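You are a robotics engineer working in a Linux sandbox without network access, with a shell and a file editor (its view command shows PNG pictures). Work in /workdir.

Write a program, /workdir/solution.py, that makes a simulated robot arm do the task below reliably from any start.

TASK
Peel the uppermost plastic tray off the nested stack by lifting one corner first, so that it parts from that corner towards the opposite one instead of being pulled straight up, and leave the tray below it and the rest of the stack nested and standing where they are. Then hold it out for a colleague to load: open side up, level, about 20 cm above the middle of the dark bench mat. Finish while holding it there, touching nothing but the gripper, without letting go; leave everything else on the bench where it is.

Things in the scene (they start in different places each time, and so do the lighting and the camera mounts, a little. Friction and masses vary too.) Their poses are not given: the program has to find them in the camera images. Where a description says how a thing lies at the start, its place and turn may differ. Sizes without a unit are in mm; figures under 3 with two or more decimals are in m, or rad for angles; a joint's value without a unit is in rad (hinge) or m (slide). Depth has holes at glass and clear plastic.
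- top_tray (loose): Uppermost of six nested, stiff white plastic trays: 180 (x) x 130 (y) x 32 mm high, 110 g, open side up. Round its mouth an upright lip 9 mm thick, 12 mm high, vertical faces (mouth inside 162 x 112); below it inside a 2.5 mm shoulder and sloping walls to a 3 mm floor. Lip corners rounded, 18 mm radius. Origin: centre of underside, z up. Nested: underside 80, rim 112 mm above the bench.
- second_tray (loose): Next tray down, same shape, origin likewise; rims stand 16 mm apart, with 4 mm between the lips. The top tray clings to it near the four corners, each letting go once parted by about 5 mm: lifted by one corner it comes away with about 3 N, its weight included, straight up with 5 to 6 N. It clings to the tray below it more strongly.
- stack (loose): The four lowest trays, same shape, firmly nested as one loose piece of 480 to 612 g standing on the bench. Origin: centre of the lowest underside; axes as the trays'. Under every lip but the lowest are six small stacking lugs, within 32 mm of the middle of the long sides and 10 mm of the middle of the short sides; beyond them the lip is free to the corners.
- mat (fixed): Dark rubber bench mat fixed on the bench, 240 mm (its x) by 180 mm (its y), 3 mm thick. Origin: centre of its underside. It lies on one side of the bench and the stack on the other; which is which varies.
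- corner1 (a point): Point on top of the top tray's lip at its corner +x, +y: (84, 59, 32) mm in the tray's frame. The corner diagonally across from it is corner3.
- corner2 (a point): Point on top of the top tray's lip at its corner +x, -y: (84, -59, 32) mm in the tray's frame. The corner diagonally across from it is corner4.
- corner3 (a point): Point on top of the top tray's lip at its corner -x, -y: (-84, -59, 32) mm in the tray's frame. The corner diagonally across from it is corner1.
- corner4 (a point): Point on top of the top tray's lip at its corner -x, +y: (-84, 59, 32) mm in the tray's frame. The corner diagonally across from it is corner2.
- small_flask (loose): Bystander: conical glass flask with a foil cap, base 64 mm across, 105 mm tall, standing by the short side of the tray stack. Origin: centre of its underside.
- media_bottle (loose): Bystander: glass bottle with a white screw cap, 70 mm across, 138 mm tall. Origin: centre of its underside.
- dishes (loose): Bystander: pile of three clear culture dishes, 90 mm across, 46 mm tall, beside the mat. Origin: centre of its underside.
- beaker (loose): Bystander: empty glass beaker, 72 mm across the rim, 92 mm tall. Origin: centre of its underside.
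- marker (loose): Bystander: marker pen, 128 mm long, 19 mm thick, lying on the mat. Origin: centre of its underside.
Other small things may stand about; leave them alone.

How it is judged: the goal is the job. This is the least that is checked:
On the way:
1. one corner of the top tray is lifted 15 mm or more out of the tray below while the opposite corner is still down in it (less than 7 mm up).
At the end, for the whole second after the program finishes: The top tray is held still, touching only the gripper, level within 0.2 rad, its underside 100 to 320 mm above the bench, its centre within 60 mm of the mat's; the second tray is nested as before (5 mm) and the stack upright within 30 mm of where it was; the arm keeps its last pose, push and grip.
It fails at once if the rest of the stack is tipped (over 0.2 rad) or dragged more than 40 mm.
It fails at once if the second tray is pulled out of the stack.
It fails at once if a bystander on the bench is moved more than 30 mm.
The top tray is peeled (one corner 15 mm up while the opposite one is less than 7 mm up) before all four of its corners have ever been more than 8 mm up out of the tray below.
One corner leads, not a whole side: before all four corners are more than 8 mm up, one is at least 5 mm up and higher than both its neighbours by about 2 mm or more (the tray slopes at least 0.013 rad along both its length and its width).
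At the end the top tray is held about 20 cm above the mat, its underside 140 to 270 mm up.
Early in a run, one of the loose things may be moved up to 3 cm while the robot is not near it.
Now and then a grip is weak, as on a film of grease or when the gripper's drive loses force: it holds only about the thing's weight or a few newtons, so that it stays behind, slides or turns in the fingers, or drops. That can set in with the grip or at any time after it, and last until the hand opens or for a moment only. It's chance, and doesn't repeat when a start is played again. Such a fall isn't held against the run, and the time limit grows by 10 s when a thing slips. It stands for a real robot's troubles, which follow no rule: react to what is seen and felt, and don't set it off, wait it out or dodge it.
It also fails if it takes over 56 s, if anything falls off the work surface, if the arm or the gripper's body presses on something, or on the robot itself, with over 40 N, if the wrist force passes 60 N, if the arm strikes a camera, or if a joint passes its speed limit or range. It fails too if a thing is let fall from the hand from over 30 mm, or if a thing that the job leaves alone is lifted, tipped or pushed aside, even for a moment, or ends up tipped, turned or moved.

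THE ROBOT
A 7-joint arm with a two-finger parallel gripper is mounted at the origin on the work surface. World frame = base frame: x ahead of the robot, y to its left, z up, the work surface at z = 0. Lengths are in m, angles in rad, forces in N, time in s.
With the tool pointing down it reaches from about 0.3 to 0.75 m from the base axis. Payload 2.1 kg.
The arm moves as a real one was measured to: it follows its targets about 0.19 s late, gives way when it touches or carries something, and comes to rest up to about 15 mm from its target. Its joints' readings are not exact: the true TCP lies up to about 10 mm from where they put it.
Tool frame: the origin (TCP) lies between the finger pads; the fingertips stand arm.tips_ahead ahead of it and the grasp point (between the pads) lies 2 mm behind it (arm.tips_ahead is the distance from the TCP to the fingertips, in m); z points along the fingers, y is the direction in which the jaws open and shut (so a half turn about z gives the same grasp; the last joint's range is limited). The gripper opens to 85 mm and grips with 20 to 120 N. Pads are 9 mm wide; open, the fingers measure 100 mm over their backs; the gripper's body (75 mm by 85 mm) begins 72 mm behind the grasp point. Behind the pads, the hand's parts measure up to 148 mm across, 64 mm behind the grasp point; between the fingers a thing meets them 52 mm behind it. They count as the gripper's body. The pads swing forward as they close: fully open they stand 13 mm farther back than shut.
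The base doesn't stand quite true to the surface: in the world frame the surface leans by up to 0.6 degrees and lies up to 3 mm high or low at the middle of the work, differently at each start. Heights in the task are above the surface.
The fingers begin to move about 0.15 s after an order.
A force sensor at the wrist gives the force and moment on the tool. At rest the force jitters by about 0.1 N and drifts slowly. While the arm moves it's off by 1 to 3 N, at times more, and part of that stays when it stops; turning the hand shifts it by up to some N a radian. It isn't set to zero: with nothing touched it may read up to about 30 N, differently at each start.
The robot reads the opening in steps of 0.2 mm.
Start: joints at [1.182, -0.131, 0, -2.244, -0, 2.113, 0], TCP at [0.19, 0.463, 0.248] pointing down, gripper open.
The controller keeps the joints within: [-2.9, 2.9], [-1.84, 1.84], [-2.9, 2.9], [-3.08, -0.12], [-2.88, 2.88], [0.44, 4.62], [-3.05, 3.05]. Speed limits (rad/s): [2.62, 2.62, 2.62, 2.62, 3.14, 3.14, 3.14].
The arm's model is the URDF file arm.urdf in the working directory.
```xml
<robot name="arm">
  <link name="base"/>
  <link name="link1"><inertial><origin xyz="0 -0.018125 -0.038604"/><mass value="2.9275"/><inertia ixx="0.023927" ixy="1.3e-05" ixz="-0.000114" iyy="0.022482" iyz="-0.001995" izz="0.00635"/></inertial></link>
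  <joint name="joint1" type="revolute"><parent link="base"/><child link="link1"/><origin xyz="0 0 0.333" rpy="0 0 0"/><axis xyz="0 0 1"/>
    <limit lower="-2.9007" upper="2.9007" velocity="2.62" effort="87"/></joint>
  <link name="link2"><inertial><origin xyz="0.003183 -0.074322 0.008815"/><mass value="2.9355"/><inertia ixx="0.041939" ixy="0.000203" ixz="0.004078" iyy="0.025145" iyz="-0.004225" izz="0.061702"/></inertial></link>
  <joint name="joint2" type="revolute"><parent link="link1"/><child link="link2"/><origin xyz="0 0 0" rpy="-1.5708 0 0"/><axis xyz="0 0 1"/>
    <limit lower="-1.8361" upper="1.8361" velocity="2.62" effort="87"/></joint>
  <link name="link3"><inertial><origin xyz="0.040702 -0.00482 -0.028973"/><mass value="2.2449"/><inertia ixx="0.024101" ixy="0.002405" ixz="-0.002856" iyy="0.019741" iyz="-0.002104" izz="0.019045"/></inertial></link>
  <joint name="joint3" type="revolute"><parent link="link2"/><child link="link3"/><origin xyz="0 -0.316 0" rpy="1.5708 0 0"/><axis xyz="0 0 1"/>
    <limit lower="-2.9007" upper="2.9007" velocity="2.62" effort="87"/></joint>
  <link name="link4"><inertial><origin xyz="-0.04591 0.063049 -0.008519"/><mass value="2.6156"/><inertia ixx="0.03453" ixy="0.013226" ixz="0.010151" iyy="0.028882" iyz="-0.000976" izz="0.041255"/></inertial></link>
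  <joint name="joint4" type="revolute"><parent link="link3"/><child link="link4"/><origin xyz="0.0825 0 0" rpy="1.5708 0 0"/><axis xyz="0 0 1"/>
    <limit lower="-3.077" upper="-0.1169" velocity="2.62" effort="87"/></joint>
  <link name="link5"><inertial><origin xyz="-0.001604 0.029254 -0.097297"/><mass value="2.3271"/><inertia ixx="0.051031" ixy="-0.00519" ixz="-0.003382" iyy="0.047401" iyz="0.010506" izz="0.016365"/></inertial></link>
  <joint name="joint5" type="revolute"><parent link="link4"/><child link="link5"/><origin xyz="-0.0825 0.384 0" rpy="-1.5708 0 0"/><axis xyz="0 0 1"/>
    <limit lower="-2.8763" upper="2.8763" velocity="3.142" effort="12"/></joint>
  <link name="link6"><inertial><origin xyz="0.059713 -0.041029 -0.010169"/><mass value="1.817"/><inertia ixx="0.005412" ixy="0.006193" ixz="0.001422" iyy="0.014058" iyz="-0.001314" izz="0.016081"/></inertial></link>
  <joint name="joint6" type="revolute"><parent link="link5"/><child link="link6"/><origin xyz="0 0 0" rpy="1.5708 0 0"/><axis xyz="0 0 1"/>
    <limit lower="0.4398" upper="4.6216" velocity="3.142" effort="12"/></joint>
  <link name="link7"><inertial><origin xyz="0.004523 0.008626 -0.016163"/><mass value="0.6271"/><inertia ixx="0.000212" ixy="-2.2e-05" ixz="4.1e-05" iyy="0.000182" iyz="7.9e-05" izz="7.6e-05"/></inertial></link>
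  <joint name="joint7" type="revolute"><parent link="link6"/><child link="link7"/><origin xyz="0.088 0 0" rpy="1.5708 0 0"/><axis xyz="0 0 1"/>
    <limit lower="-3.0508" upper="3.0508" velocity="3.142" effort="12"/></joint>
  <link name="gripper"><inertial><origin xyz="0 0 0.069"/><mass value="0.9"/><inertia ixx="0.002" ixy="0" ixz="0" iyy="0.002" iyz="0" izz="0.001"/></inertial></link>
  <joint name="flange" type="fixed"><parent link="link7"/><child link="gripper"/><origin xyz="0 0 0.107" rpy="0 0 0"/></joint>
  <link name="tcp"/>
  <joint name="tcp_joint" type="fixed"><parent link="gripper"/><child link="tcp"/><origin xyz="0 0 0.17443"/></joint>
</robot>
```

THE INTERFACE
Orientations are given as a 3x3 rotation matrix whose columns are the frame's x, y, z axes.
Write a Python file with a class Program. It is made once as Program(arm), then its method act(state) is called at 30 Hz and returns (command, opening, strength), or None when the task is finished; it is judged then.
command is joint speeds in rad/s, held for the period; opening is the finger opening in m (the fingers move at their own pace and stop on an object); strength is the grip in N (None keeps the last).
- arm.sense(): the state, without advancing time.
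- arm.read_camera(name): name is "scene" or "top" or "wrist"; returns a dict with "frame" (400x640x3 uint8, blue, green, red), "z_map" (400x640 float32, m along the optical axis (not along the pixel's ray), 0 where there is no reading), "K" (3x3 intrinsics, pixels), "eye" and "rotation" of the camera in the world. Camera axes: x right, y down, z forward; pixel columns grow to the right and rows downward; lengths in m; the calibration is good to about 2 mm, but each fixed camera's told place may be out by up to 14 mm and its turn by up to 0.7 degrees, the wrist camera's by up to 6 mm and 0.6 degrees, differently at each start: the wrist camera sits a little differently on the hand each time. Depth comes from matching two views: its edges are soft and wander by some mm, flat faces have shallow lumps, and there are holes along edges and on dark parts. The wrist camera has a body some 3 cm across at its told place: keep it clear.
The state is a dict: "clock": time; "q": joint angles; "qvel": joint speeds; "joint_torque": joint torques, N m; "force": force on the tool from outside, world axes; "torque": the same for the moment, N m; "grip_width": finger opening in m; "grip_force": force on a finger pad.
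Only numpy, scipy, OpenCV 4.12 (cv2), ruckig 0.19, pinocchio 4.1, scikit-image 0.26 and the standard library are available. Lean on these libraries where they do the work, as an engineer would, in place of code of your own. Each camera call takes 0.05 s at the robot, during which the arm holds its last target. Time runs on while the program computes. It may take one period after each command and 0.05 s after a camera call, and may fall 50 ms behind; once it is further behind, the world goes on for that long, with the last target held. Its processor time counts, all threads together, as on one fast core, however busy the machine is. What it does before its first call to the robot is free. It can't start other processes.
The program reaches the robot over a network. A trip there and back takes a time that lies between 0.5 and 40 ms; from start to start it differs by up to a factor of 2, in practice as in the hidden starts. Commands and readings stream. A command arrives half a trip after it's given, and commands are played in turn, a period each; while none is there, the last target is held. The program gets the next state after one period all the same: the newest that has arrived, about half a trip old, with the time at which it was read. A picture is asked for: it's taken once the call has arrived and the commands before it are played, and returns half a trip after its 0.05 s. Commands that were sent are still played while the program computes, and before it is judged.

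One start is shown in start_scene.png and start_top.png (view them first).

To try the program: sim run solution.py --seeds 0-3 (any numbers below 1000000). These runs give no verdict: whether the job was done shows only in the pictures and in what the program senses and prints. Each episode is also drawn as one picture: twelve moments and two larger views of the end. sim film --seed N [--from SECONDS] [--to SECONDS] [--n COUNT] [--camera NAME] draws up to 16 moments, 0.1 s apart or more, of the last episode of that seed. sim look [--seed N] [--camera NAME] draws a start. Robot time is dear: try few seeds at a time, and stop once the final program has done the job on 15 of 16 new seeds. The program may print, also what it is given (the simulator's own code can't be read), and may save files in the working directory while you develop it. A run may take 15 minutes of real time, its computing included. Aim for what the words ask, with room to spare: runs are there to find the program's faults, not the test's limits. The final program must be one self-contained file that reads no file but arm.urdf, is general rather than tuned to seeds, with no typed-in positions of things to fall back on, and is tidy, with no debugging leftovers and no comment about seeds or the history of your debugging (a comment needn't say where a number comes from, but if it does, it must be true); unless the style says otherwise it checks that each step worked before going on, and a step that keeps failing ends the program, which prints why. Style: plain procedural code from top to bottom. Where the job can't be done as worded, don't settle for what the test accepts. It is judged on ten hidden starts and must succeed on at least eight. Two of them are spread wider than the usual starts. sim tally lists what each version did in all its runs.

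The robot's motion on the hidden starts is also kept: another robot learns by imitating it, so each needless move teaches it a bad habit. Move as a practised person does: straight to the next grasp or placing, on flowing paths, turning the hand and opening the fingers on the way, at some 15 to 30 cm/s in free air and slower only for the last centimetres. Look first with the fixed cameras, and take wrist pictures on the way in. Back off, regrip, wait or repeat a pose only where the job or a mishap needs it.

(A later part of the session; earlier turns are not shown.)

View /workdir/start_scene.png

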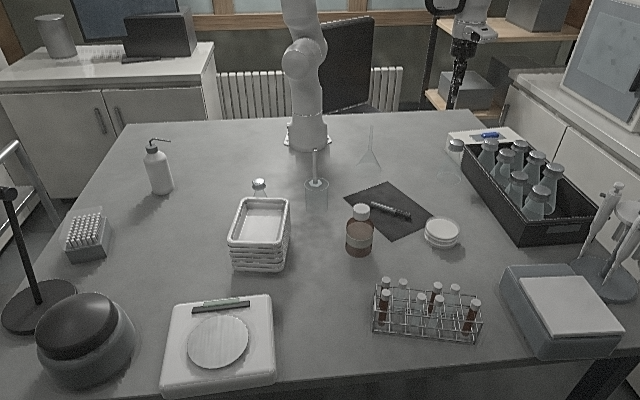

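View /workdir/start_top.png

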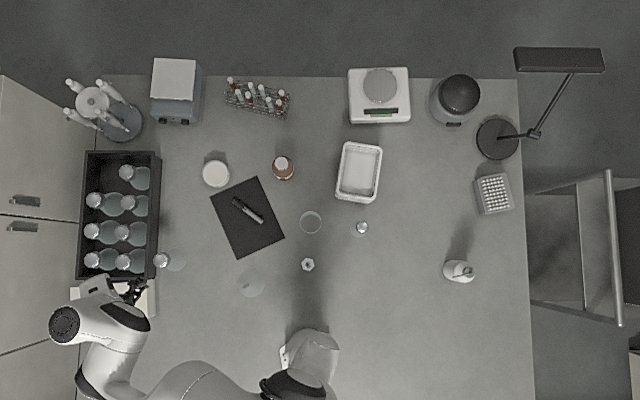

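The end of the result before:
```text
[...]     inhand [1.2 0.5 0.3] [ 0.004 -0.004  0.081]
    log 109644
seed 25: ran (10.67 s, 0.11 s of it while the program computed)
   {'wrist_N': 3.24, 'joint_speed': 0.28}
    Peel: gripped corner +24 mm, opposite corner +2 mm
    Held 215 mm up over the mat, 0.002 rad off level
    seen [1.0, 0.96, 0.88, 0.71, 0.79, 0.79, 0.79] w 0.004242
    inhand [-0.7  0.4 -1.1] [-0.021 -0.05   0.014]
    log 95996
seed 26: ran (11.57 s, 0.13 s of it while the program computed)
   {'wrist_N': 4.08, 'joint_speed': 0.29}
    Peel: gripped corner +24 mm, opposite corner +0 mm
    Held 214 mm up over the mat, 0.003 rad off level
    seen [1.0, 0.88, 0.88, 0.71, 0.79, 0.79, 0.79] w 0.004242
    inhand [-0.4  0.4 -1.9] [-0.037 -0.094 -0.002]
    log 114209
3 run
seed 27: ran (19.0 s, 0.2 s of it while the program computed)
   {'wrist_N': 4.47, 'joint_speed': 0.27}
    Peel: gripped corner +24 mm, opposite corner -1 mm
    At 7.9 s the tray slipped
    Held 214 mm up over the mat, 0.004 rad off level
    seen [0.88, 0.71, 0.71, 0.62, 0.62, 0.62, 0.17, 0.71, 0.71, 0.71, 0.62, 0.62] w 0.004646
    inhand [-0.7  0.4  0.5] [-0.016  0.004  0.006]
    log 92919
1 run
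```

```bash
cd /workdir; sim run solution.py --seeds 1000-1015 | grep -v -e printed: | sed 's/peaks.*limit)://'; tail -75 solution.py
```

```text
seed 1000: ran (13.06 s, 0.13 s of it while the program computed)
   {'wrist_N': 4.41, 'joint_speed': 0.22}
    At 4.8 s the tray slipped
    Peel: gripped corner +24 mm, opposite corner -2 mm
    Held 212 mm up over the mat, 0.054 rad off level
seed 1001: ran (11.91 s, 0.13 s of it while the program computed)
   {'wrist_N': 3.73, 'joint_speed': 0.29}
    Peel: gripped corner +24 mm, opposite corner -2 mm
    Held 215 mm up over the mat, 0.014 rad off level
seed 1002: ran (10.52 s, 0.13 s of it while the program computed)
   {'wrist_N': 4.36, 'joint_speed': 0.29}
    Peel: gripped corner +22 mm, opposite corner -2 mm
    Held 215 mm up over the mat, 0.004 rad off level
seed 1003: ran (12.08 s, 0.12 s of it while the program computed)
   {'wrist_N': 3.48, 'joint_speed': 0.29}
    Peel: gripped corner +24 mm, opposite corner -2 mm
    Held 212 mm up over the mat, 0.033 rad off level
seed 1004: ran (12.77 s, 0.12 s of it while the program computed)
   {'wrist_N': 3.32, 'joint_speed': 0.29}
    Peel: gripped corner +25 mm, opposite corner -1 mm
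    Held 215 mm up over the mat, 0.006 rad off level
seed 1005: ran (11.98 s, 0.13 s of it while the program computed)
   {'wrist_N': 3.05, 'joint_speed': 0.28}
    Peel: gripped corner +24 mm, opposite corner -1 mm
    Held 215 mm up over the mat, 0.006 rad off level
seed 1006: ran (10.81 s, 0.16 s of it while the program computed)
   {'wrist_N': 3.2, 'joint_speed': 0.26}
    Peel: gripped corner +24 mm, opposite corner -1 mm
    Held 214 mm up over the mat, 0.011 rad off level
seed 1007: ran (9.37 s, 0.12 s of it while the program computed)
   {'wrist_N': 3.74, 'joint_speed': 0.36}
    Peel: gripped corner +24 mm, opposite corner +1 mm
    Held 214 mm up over the mat, 0.010 rad off level
seed 1008: ran (10.37 s, 0.14 s of it while the program computed)
   {'wrist_N': 4.47, 'joint_speed': 0.28}
    Peel: gripped corner +23 mm, opposite corner -1 mm
    Held 215 mm up over the mat, 0.010 rad off level
seed 1009: ran (12.24 s, 0.12 s of it while the program computed)
   {'wrist_N': 4.0, 'joint_speed': 0.31}
    Peel: gripped corner +24 mm, opposite corner -1 mm
    Held 215 mm up over the mat, 0.005 rad off level
seed 1010: ran (11.12 s, 0.13 s of it while the program computed)
   {'wrist_N': 2.99, 'joint_speed': 0.29}
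    Peel: gripped corner +24 mm, opposite corner -3 mm
    Held 214 mm up over the mat, 0.003 rad off level
seed 1011: ran (10.81 s, 0.12 s of it while the program computed)
   {'wrist_N': 3.3, 'joint_speed': 0.3}
    Peel: gripped corner +25 mm, opposite corner +1 mm
    Held 214 mm up over the mat, 0.004 rad off level
seed 1012: ran (11.03 s, 0.11 s of it while the program computed)
   {'wrist_N': 3.99, 'joint_speed': 0.28}
    Peel: gripped corner +23 mm, opposite corner +0 mm
    Held 214 mm up over the mat, 0.009 rad off level
seed 1013: ran (11.36 s, 0.1 s of it while the program computed)
   {'wrist_N': 2.97, 'joint_speed': 0.3}
    Peel: gripped corner +25 mm, opposite corner +1 mm
    Held 214 mm up over the mat, 0.005 rad off level
seed 1014: ran (10.74 s, 0.13 s of it while the program computed)
   {'wrist_N': 3.1, 'joint_speed': 0.22}
    Peel: gripped corner +22 mm, opposite corner -2 mm
    Held 214 mm up over the mat, 0.005 rad off level
seed 1015: ran (10.48 s, 0.1 s of it while the program computed)
   {'wrist_N': 3.93, 'joint_speed': 0.27}
    Peel: gripped corner +25 mm, opposite corner +0 mm
    Held 217 mm up over the mat, 0.007 rad off level
seed 1000 drawn, picture: /workdir/pics/film_60_1000.png
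seed 1001 drawn, picture: /workdir/pics/film_60_1001.png
seed 1002 drawn, picture: /workdir/pics/film_60_1002.png
seed 1003 drawn, picture: /workdir/pics/film_60_1003.png
seed 1004 drawn, picture: /workdir/pics/film_60_1004.png
seed 1005 drawn, picture: /workdir/pics/film_60_1005.png
seed 1006 drawn, picture: /workdir/pics/film_60_1006.png
seed 1007 drawn, picture: /workdir/pics/film_60_1007.png
seed 1008 drawn, picture: /workdir/pics/film_60_1008.png
seed 1009 drawn, picture: /workdir/pics/film_60_1009.png
seed 1010 drawn, picture: /workdir/pics/film_60_1010.png
seed 1011 drawn, picture: /workdir/pics/film_60_1011.png
seed 1012 drawn, picture: /workdir/pics/film_60_1012.png
seed 1013 drawn, picture: /workdir/pics/film_60_1013.png
seed 1014 drawn, picture: /workdir/pics/film_60_1014.png
seed 1015 drawn, picture: /workdir/pics/film_60_1015.png
16 run


def let_go(robot):
    """Open the fingers and draw them back clear of the lip."""
    robot.opening, robot.grip = OPENING, None
    for _ in range(30):
        if robot.state["grip_width"] > 0.7 * OPENING:
            break
        yield from tick(robot)
    clear = hand_frame(robot.pose) * raised(pin.SE3.Identity(), -STANDOFF)
    yield from glide(robot, hand_pose(clear, robot.pose[5]), 0.15)


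def spot_top_tray(robot, bench):
    """The top tray's frame, if the wrist camera shows it; the second tray is told apart by its height."""
    for tray in find_trays(wrist_view(robot)[0]):
        offset = into(bench.nest, tray.translation)
        if bench.nest_is_rough or np.linalg.norm(offset[:2]) > 0.04 or offset[2] > -NEST_PITCH / 2:
            return tray
    return None


def find_top_tray_again(robot, bench):
    """Look under the hand, then wherever the fixed cameras show something new, then at the stack."""
    tray = spot_top_tray(robot, bench)
    if tray is not None:
        return tray
    news = [find_newcomer(before, robot.arm.read_camera(name)) for name, before in bench.shots.items()]
    places = [points.mean(axis=0) for points in sorted(news, key=len, reverse=True) if len(points) > 60]
    for place in places + [bench.nest.translation]:
        angle, reach = bearing(place), np.clip(np.linalg.norm(place[:2]) + 0.05, 0.35, 0.68)
        yield from travel(robot, np.r_[yaw_matrix(angle)[:, 0] * reach, 0, 0, angle], TRAVEL_HEIGHT, blend=0.0)
        tray = spot_top_tray(robot, bench)
        if tray is not None:
            return tray
    raise Failure("the top tray is not to be seen lying open side up within reach")


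def job(robot):
    start_up(robot)
    bench = survey(robot)
    tray = bench.nest
    for tries_left in reversed(range(ATTEMPTS)):
        try:
            grip = choose_grip(robot, tray, bench.obstacles)
            tray = yield from reach_corner(robot, bench, tray, grip)
            yield from pinch(robot, grip)
            offset = bench.nest.inverse() * tray
            if np.linalg.norm(offset.translation[:2]) < 0.04 and abs(offset.translation[2]) < 0.008:
                tray = yield from peel(robot, tray)
            yield from hold_out(robot, bench, tray)
            check_stack(robot, bench)
            return
        except Mishap as mishap:
            print(f"At {robot.state['clock']:.1f} s {mishap}")
        if robot.grip is not None and robot.state["grip_width"] > EMPTY_WIDTH:
            yield from set_down(robot, bench)
        yield from let_go(robot)
        if tries_left:
            tray = yield from find_top_tray_again(robot, bench)
    raise Failure(f"no good hold on the tray in {ATTEMPTS} tries")


class Program:
    def __init__(self, arm):
        self.robot = SimpleNamespace(arm=arm)
        self.steps = job(self.robot)

    def act(self, state):
        self.robot.state = state
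        try:
            return next(self.steps, None)
        except Failure as reason:
            print("Stopped:", reason)
            return None
```

```bash
cd /workdir; python3 - <<'E'
import cv2,numpy as np
R=[]
for s in range(1000,1016):
    f=cv2.imread(f'pics/film_60_{s}.png');a=f[:225,:300];b=f[450:675,900:1200]
    o=np.dstack([a[...,1],a[...,1],b[...,1]])
    r=np.hstack([cv2.resize(o[30:195,30:270],(524,360),interpolation=2),cv2.resize(f[675:,600:],(480,360))]);cv2.putText(r,str(s),(5,350),0,.7,(0,255,255),2);R.append(r)
for n,k in(('a',0),('b',8)): cv2.imwrite(f'pics/{n}.png',np.vstack([np.hstack(R[i:i+2]) for i in range(k,k+8,2)]))
E
sim film --seed 1000 --from 3.8 --to 13 --n 16 --camera wrist; sim tally | tail -8
```

View /workdir/pics/a.png

View /workdir/pics/b.png

View /workdir/pics/film_60_1000.png

```text
picture: /workdir/pics/part_0_1000.png
version 11, dev/logged.py: 1 runs, on seeds 14; peak wrist force 3 N, highest fall 53 mm, largest shift of a thing to be left alone 2 mm
version 12, dev/logged.py: 1 runs, on seeds 15; peak wrist force 4 N, highest fall 94 mm, largest shift of a thing to be left alone 14 mm
version 13, dev/logged.py: 1 runs, on seeds 16; peak wrist force 3 N, highest fall 127 mm, largest shift of a thing to be left alone 43 mm
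version 14, dev/logged.py: 1 runs, on seeds 17; peak wrist force 3 N, highest fall 0 mm, largest shift of a thing to be left alone 1 mm
version 15, dev/logged.py: 4 runs, on seeds 20-23; peak wrist force 4 N, highest fall 0 mm, largest shift of a thing to be left alone 2 mm
version 16, dev/logged.py: 3 runs, on seeds 24-26; peak wrist force 5 N, highest fall 0 mm, largest shift of a thing to be left alone 7 mm
version 17, dev/logged.py: 1 runs, on seeds 27; peak wrist force 4 N, highest fall 0 mm, largest shift of a thing to be left alone 0 mm
version 18, solution.py as it stands: 16 runs, on seeds 1000-1015; peak wrist force 4 N, highest fall 0 mm, largest shift of a thing to be left alone 3 mm
```

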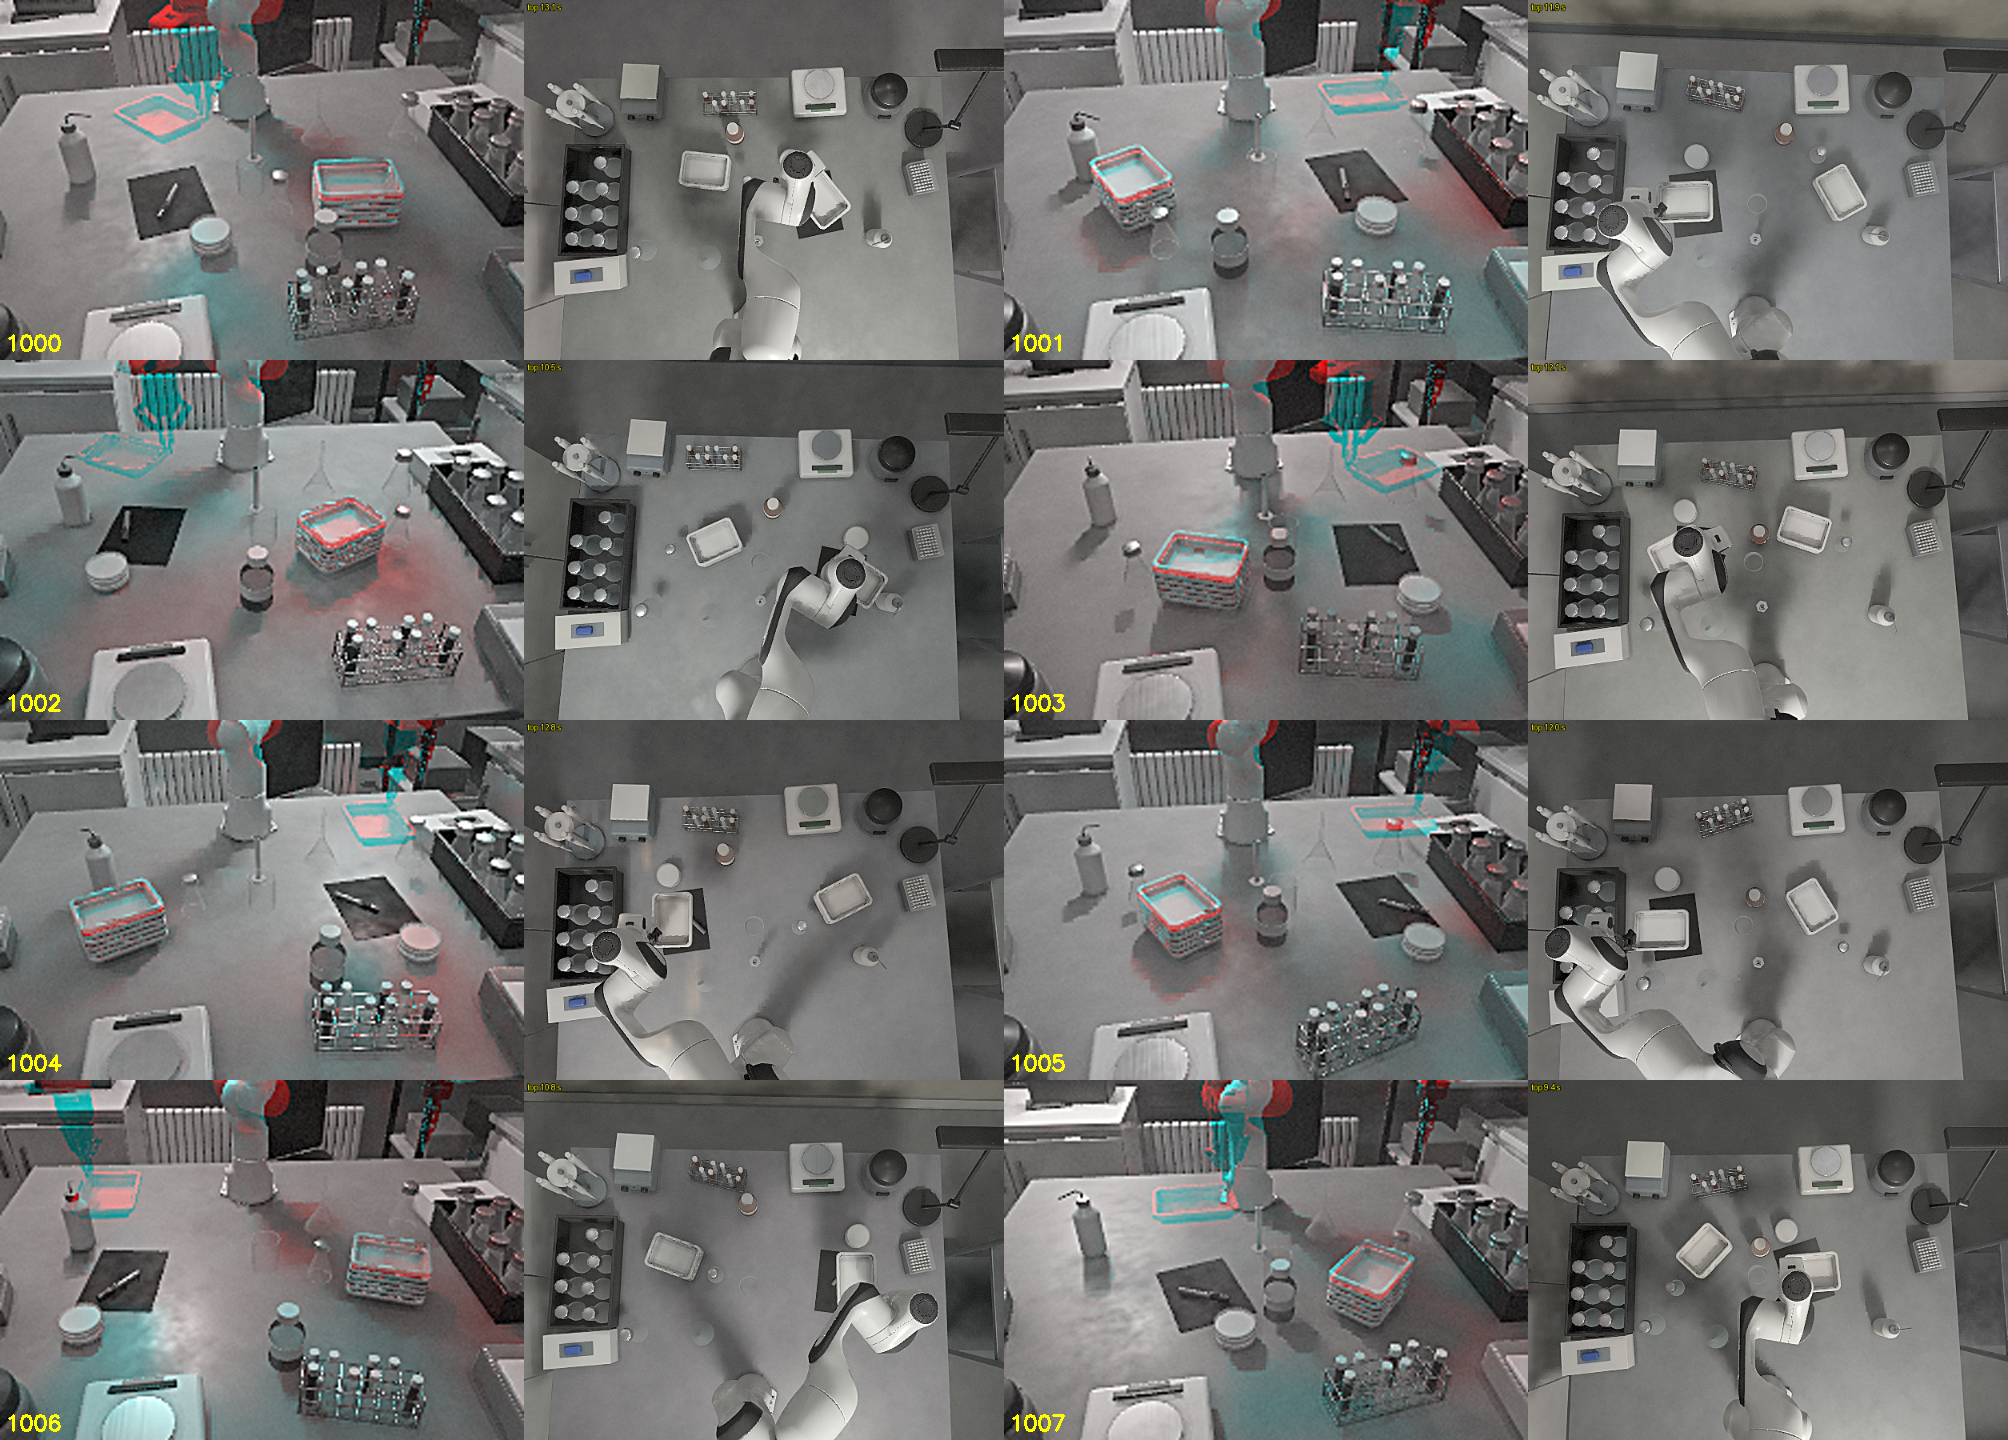

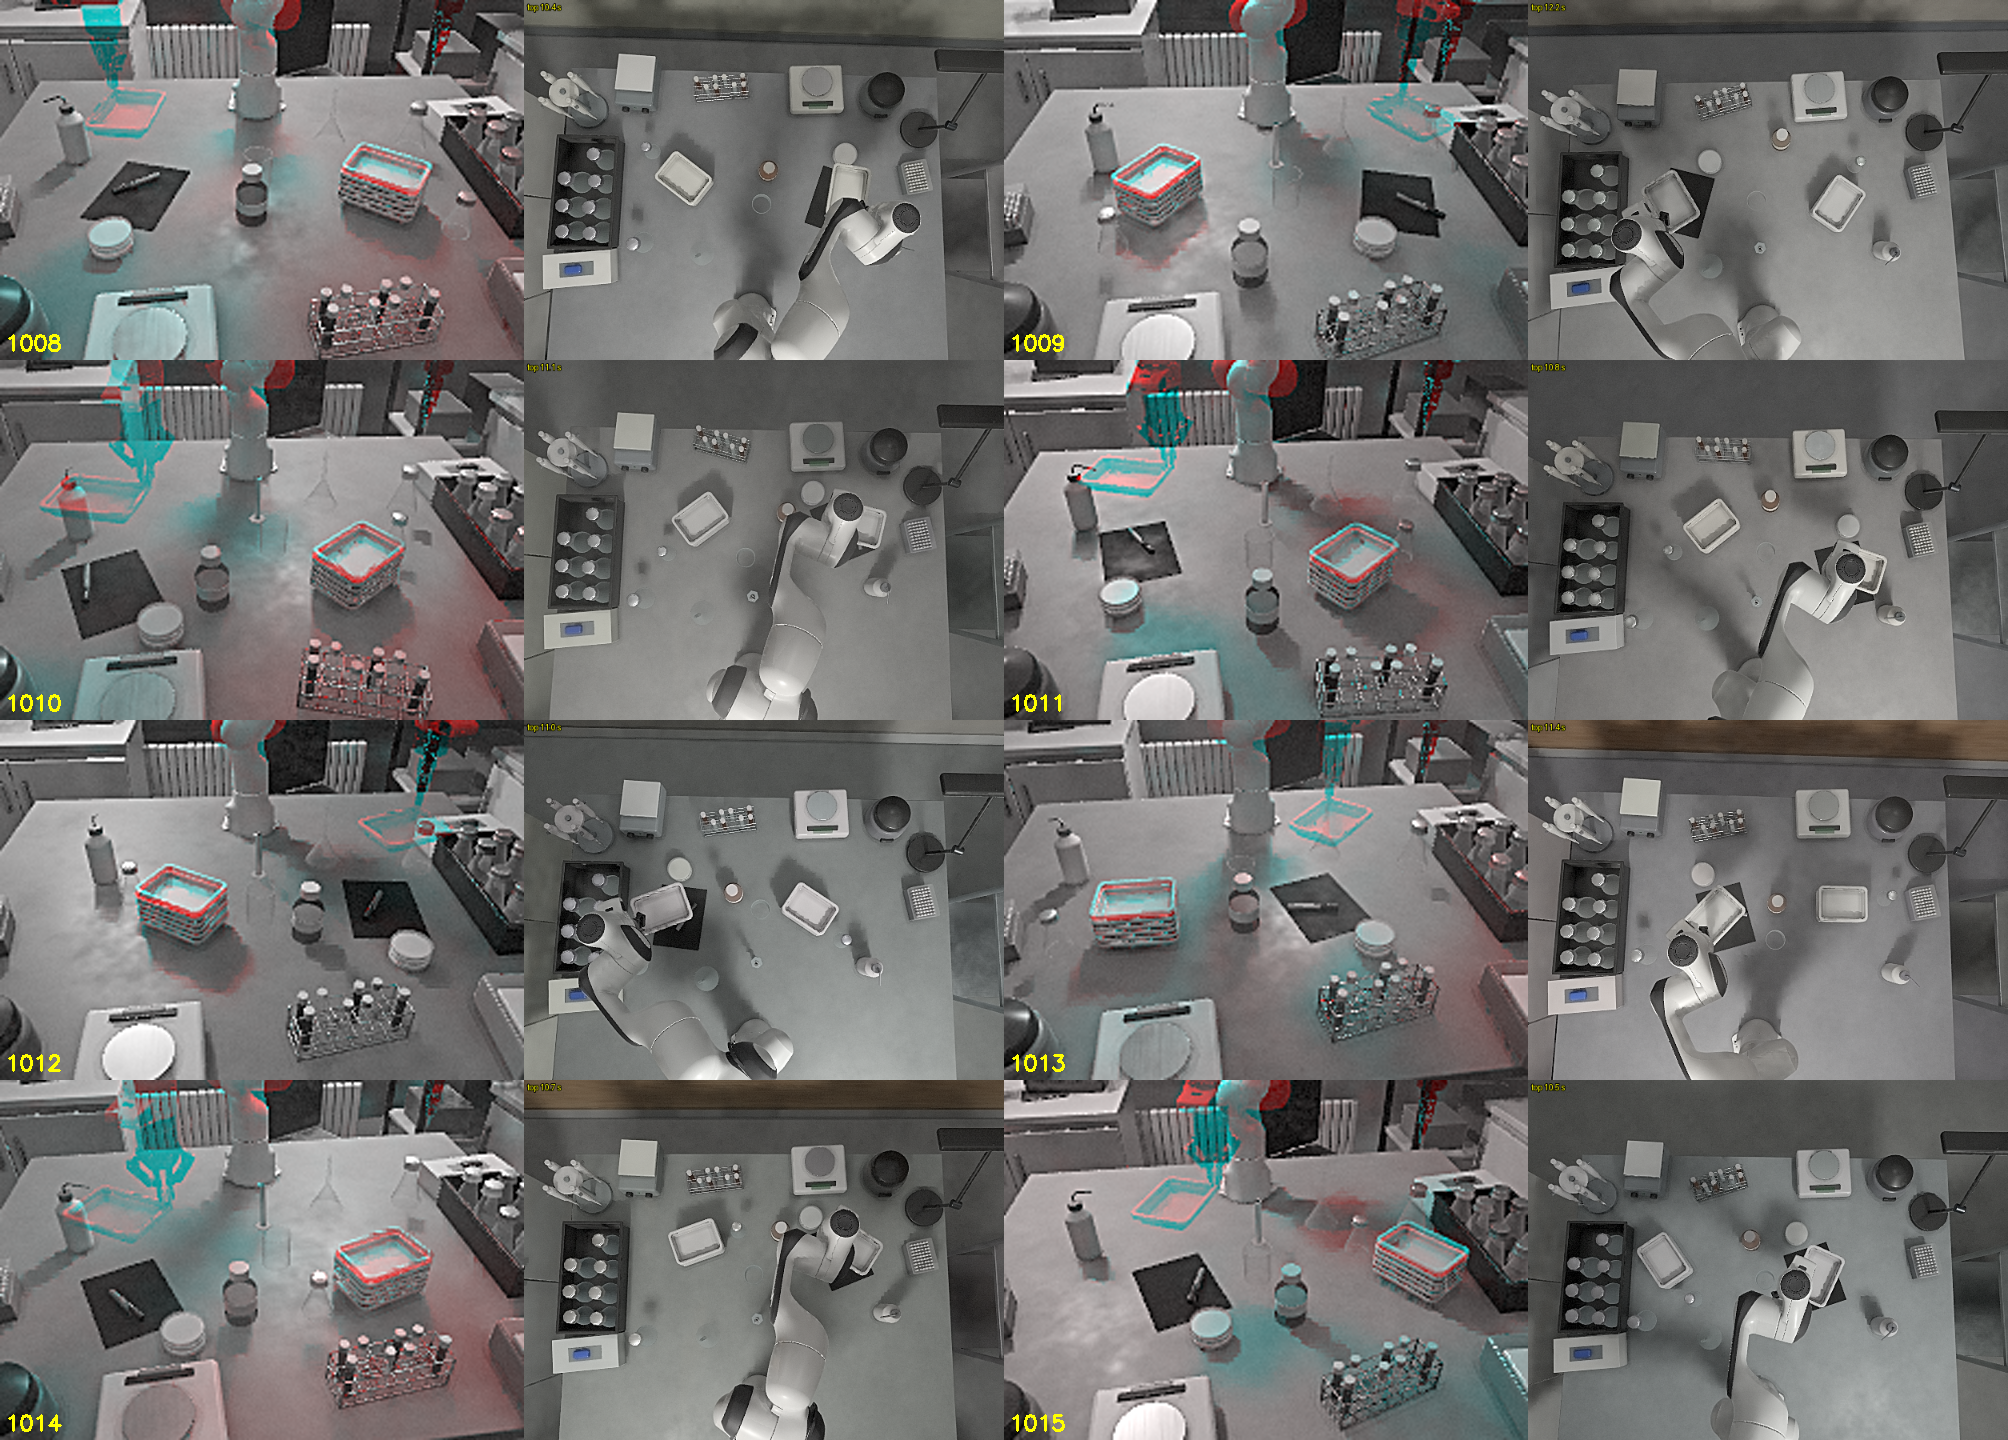

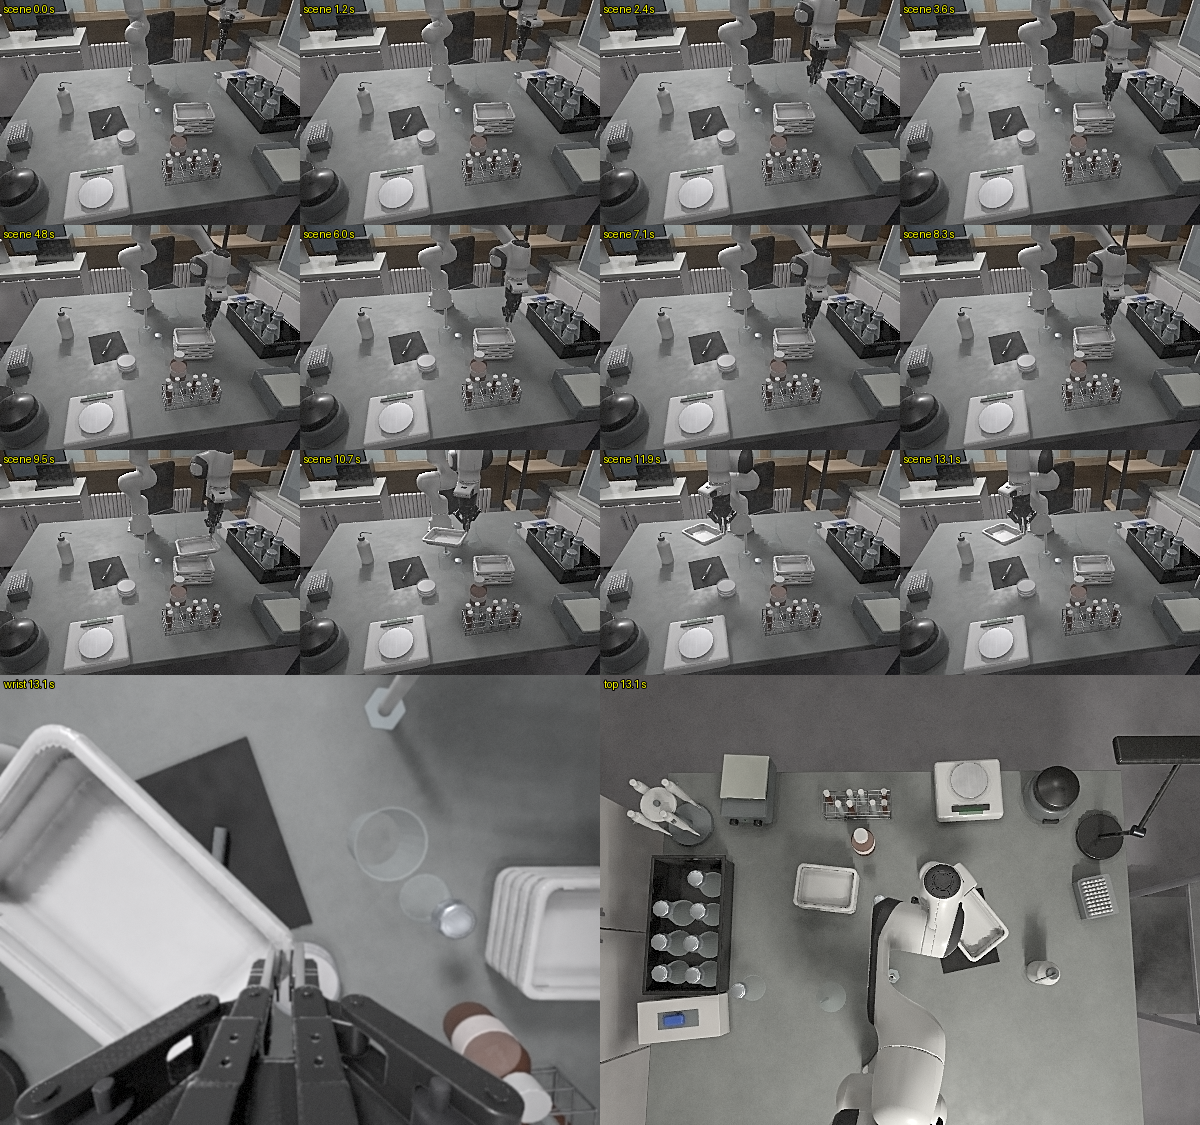

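```bash
cd /workdir; sim tally; rm -rf __pycache__; grep -n -i -E "seed|debug|pickle|open\(" solution.py
```

```text
versions 1-6: 28 runs
version 7, dev/logged.py: 1 runs, on seeds 11; peak wrist force 10 N, highest fall 0 mm, largest shift of a thing to be left alone 18 mm
version 8, dev/logged.py: 1 runs, on seeds 12; peak wrist force 4 N, highest fall 93 mm, largest shift of a thing to be left alone 33 mm
version 9, dev/logged.py: 1 runs, on seeds 13; peak wrist force 4 N, highest fall 0 mm, largest shift of a thing to be left alone 0 mm
version 10, dev/logged.py: 1 runs, on seeds 11; peak wrist force 3 N, highest fall 0 mm, largest shift of a thing to be left alone 0 mm
version 11, dev/logged.py: 1 runs, on seeds 14; peak wrist force 3 N, highest fall 53 mm, largest shift of a thing to be left alone 2 mm
version 12, dev/logged.py: 1 runs, on seeds 15; peak wrist force 4 N, highest fall 94 mm, largest shift of a thing to be left alone 14 mm
version 13, dev/logged.py: 1 runs, on seeds 16; peak wrist force 3 N, highest fall 127 mm, largest shift of a thing to be left alone 43 mm
version 14, dev/logged.py: 1 runs, on seeds 17; peak wrist force 3 N, highest fall 0 mm, largest shift of a thing to be left alone 1 mm
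version 15, dev/logged.py: 4 runs, on seeds 20-23; peak wrist force 4 N, highest fall 0 mm, largest shift of a thing to be left alone 2 mm
version 16, dev/logged.py: 3 runs, on seeds 24-26; peak wrist force 5 N, highest fall 0 mm, largest shift of a thing to be left alone 7 mm
version 17, dev/logged.py: 1 runs, on seeds 27; peak wrist force 4 N, highest fall 0 mm, largest shift of a thing to be left alone 0 mm
version 18, solution.py as it stands: 16 runs, on seeds 1000-1015; peak wrist force 4 N, highest fall 0 mm, largest shift of a thing to be left alone 3 mm
```

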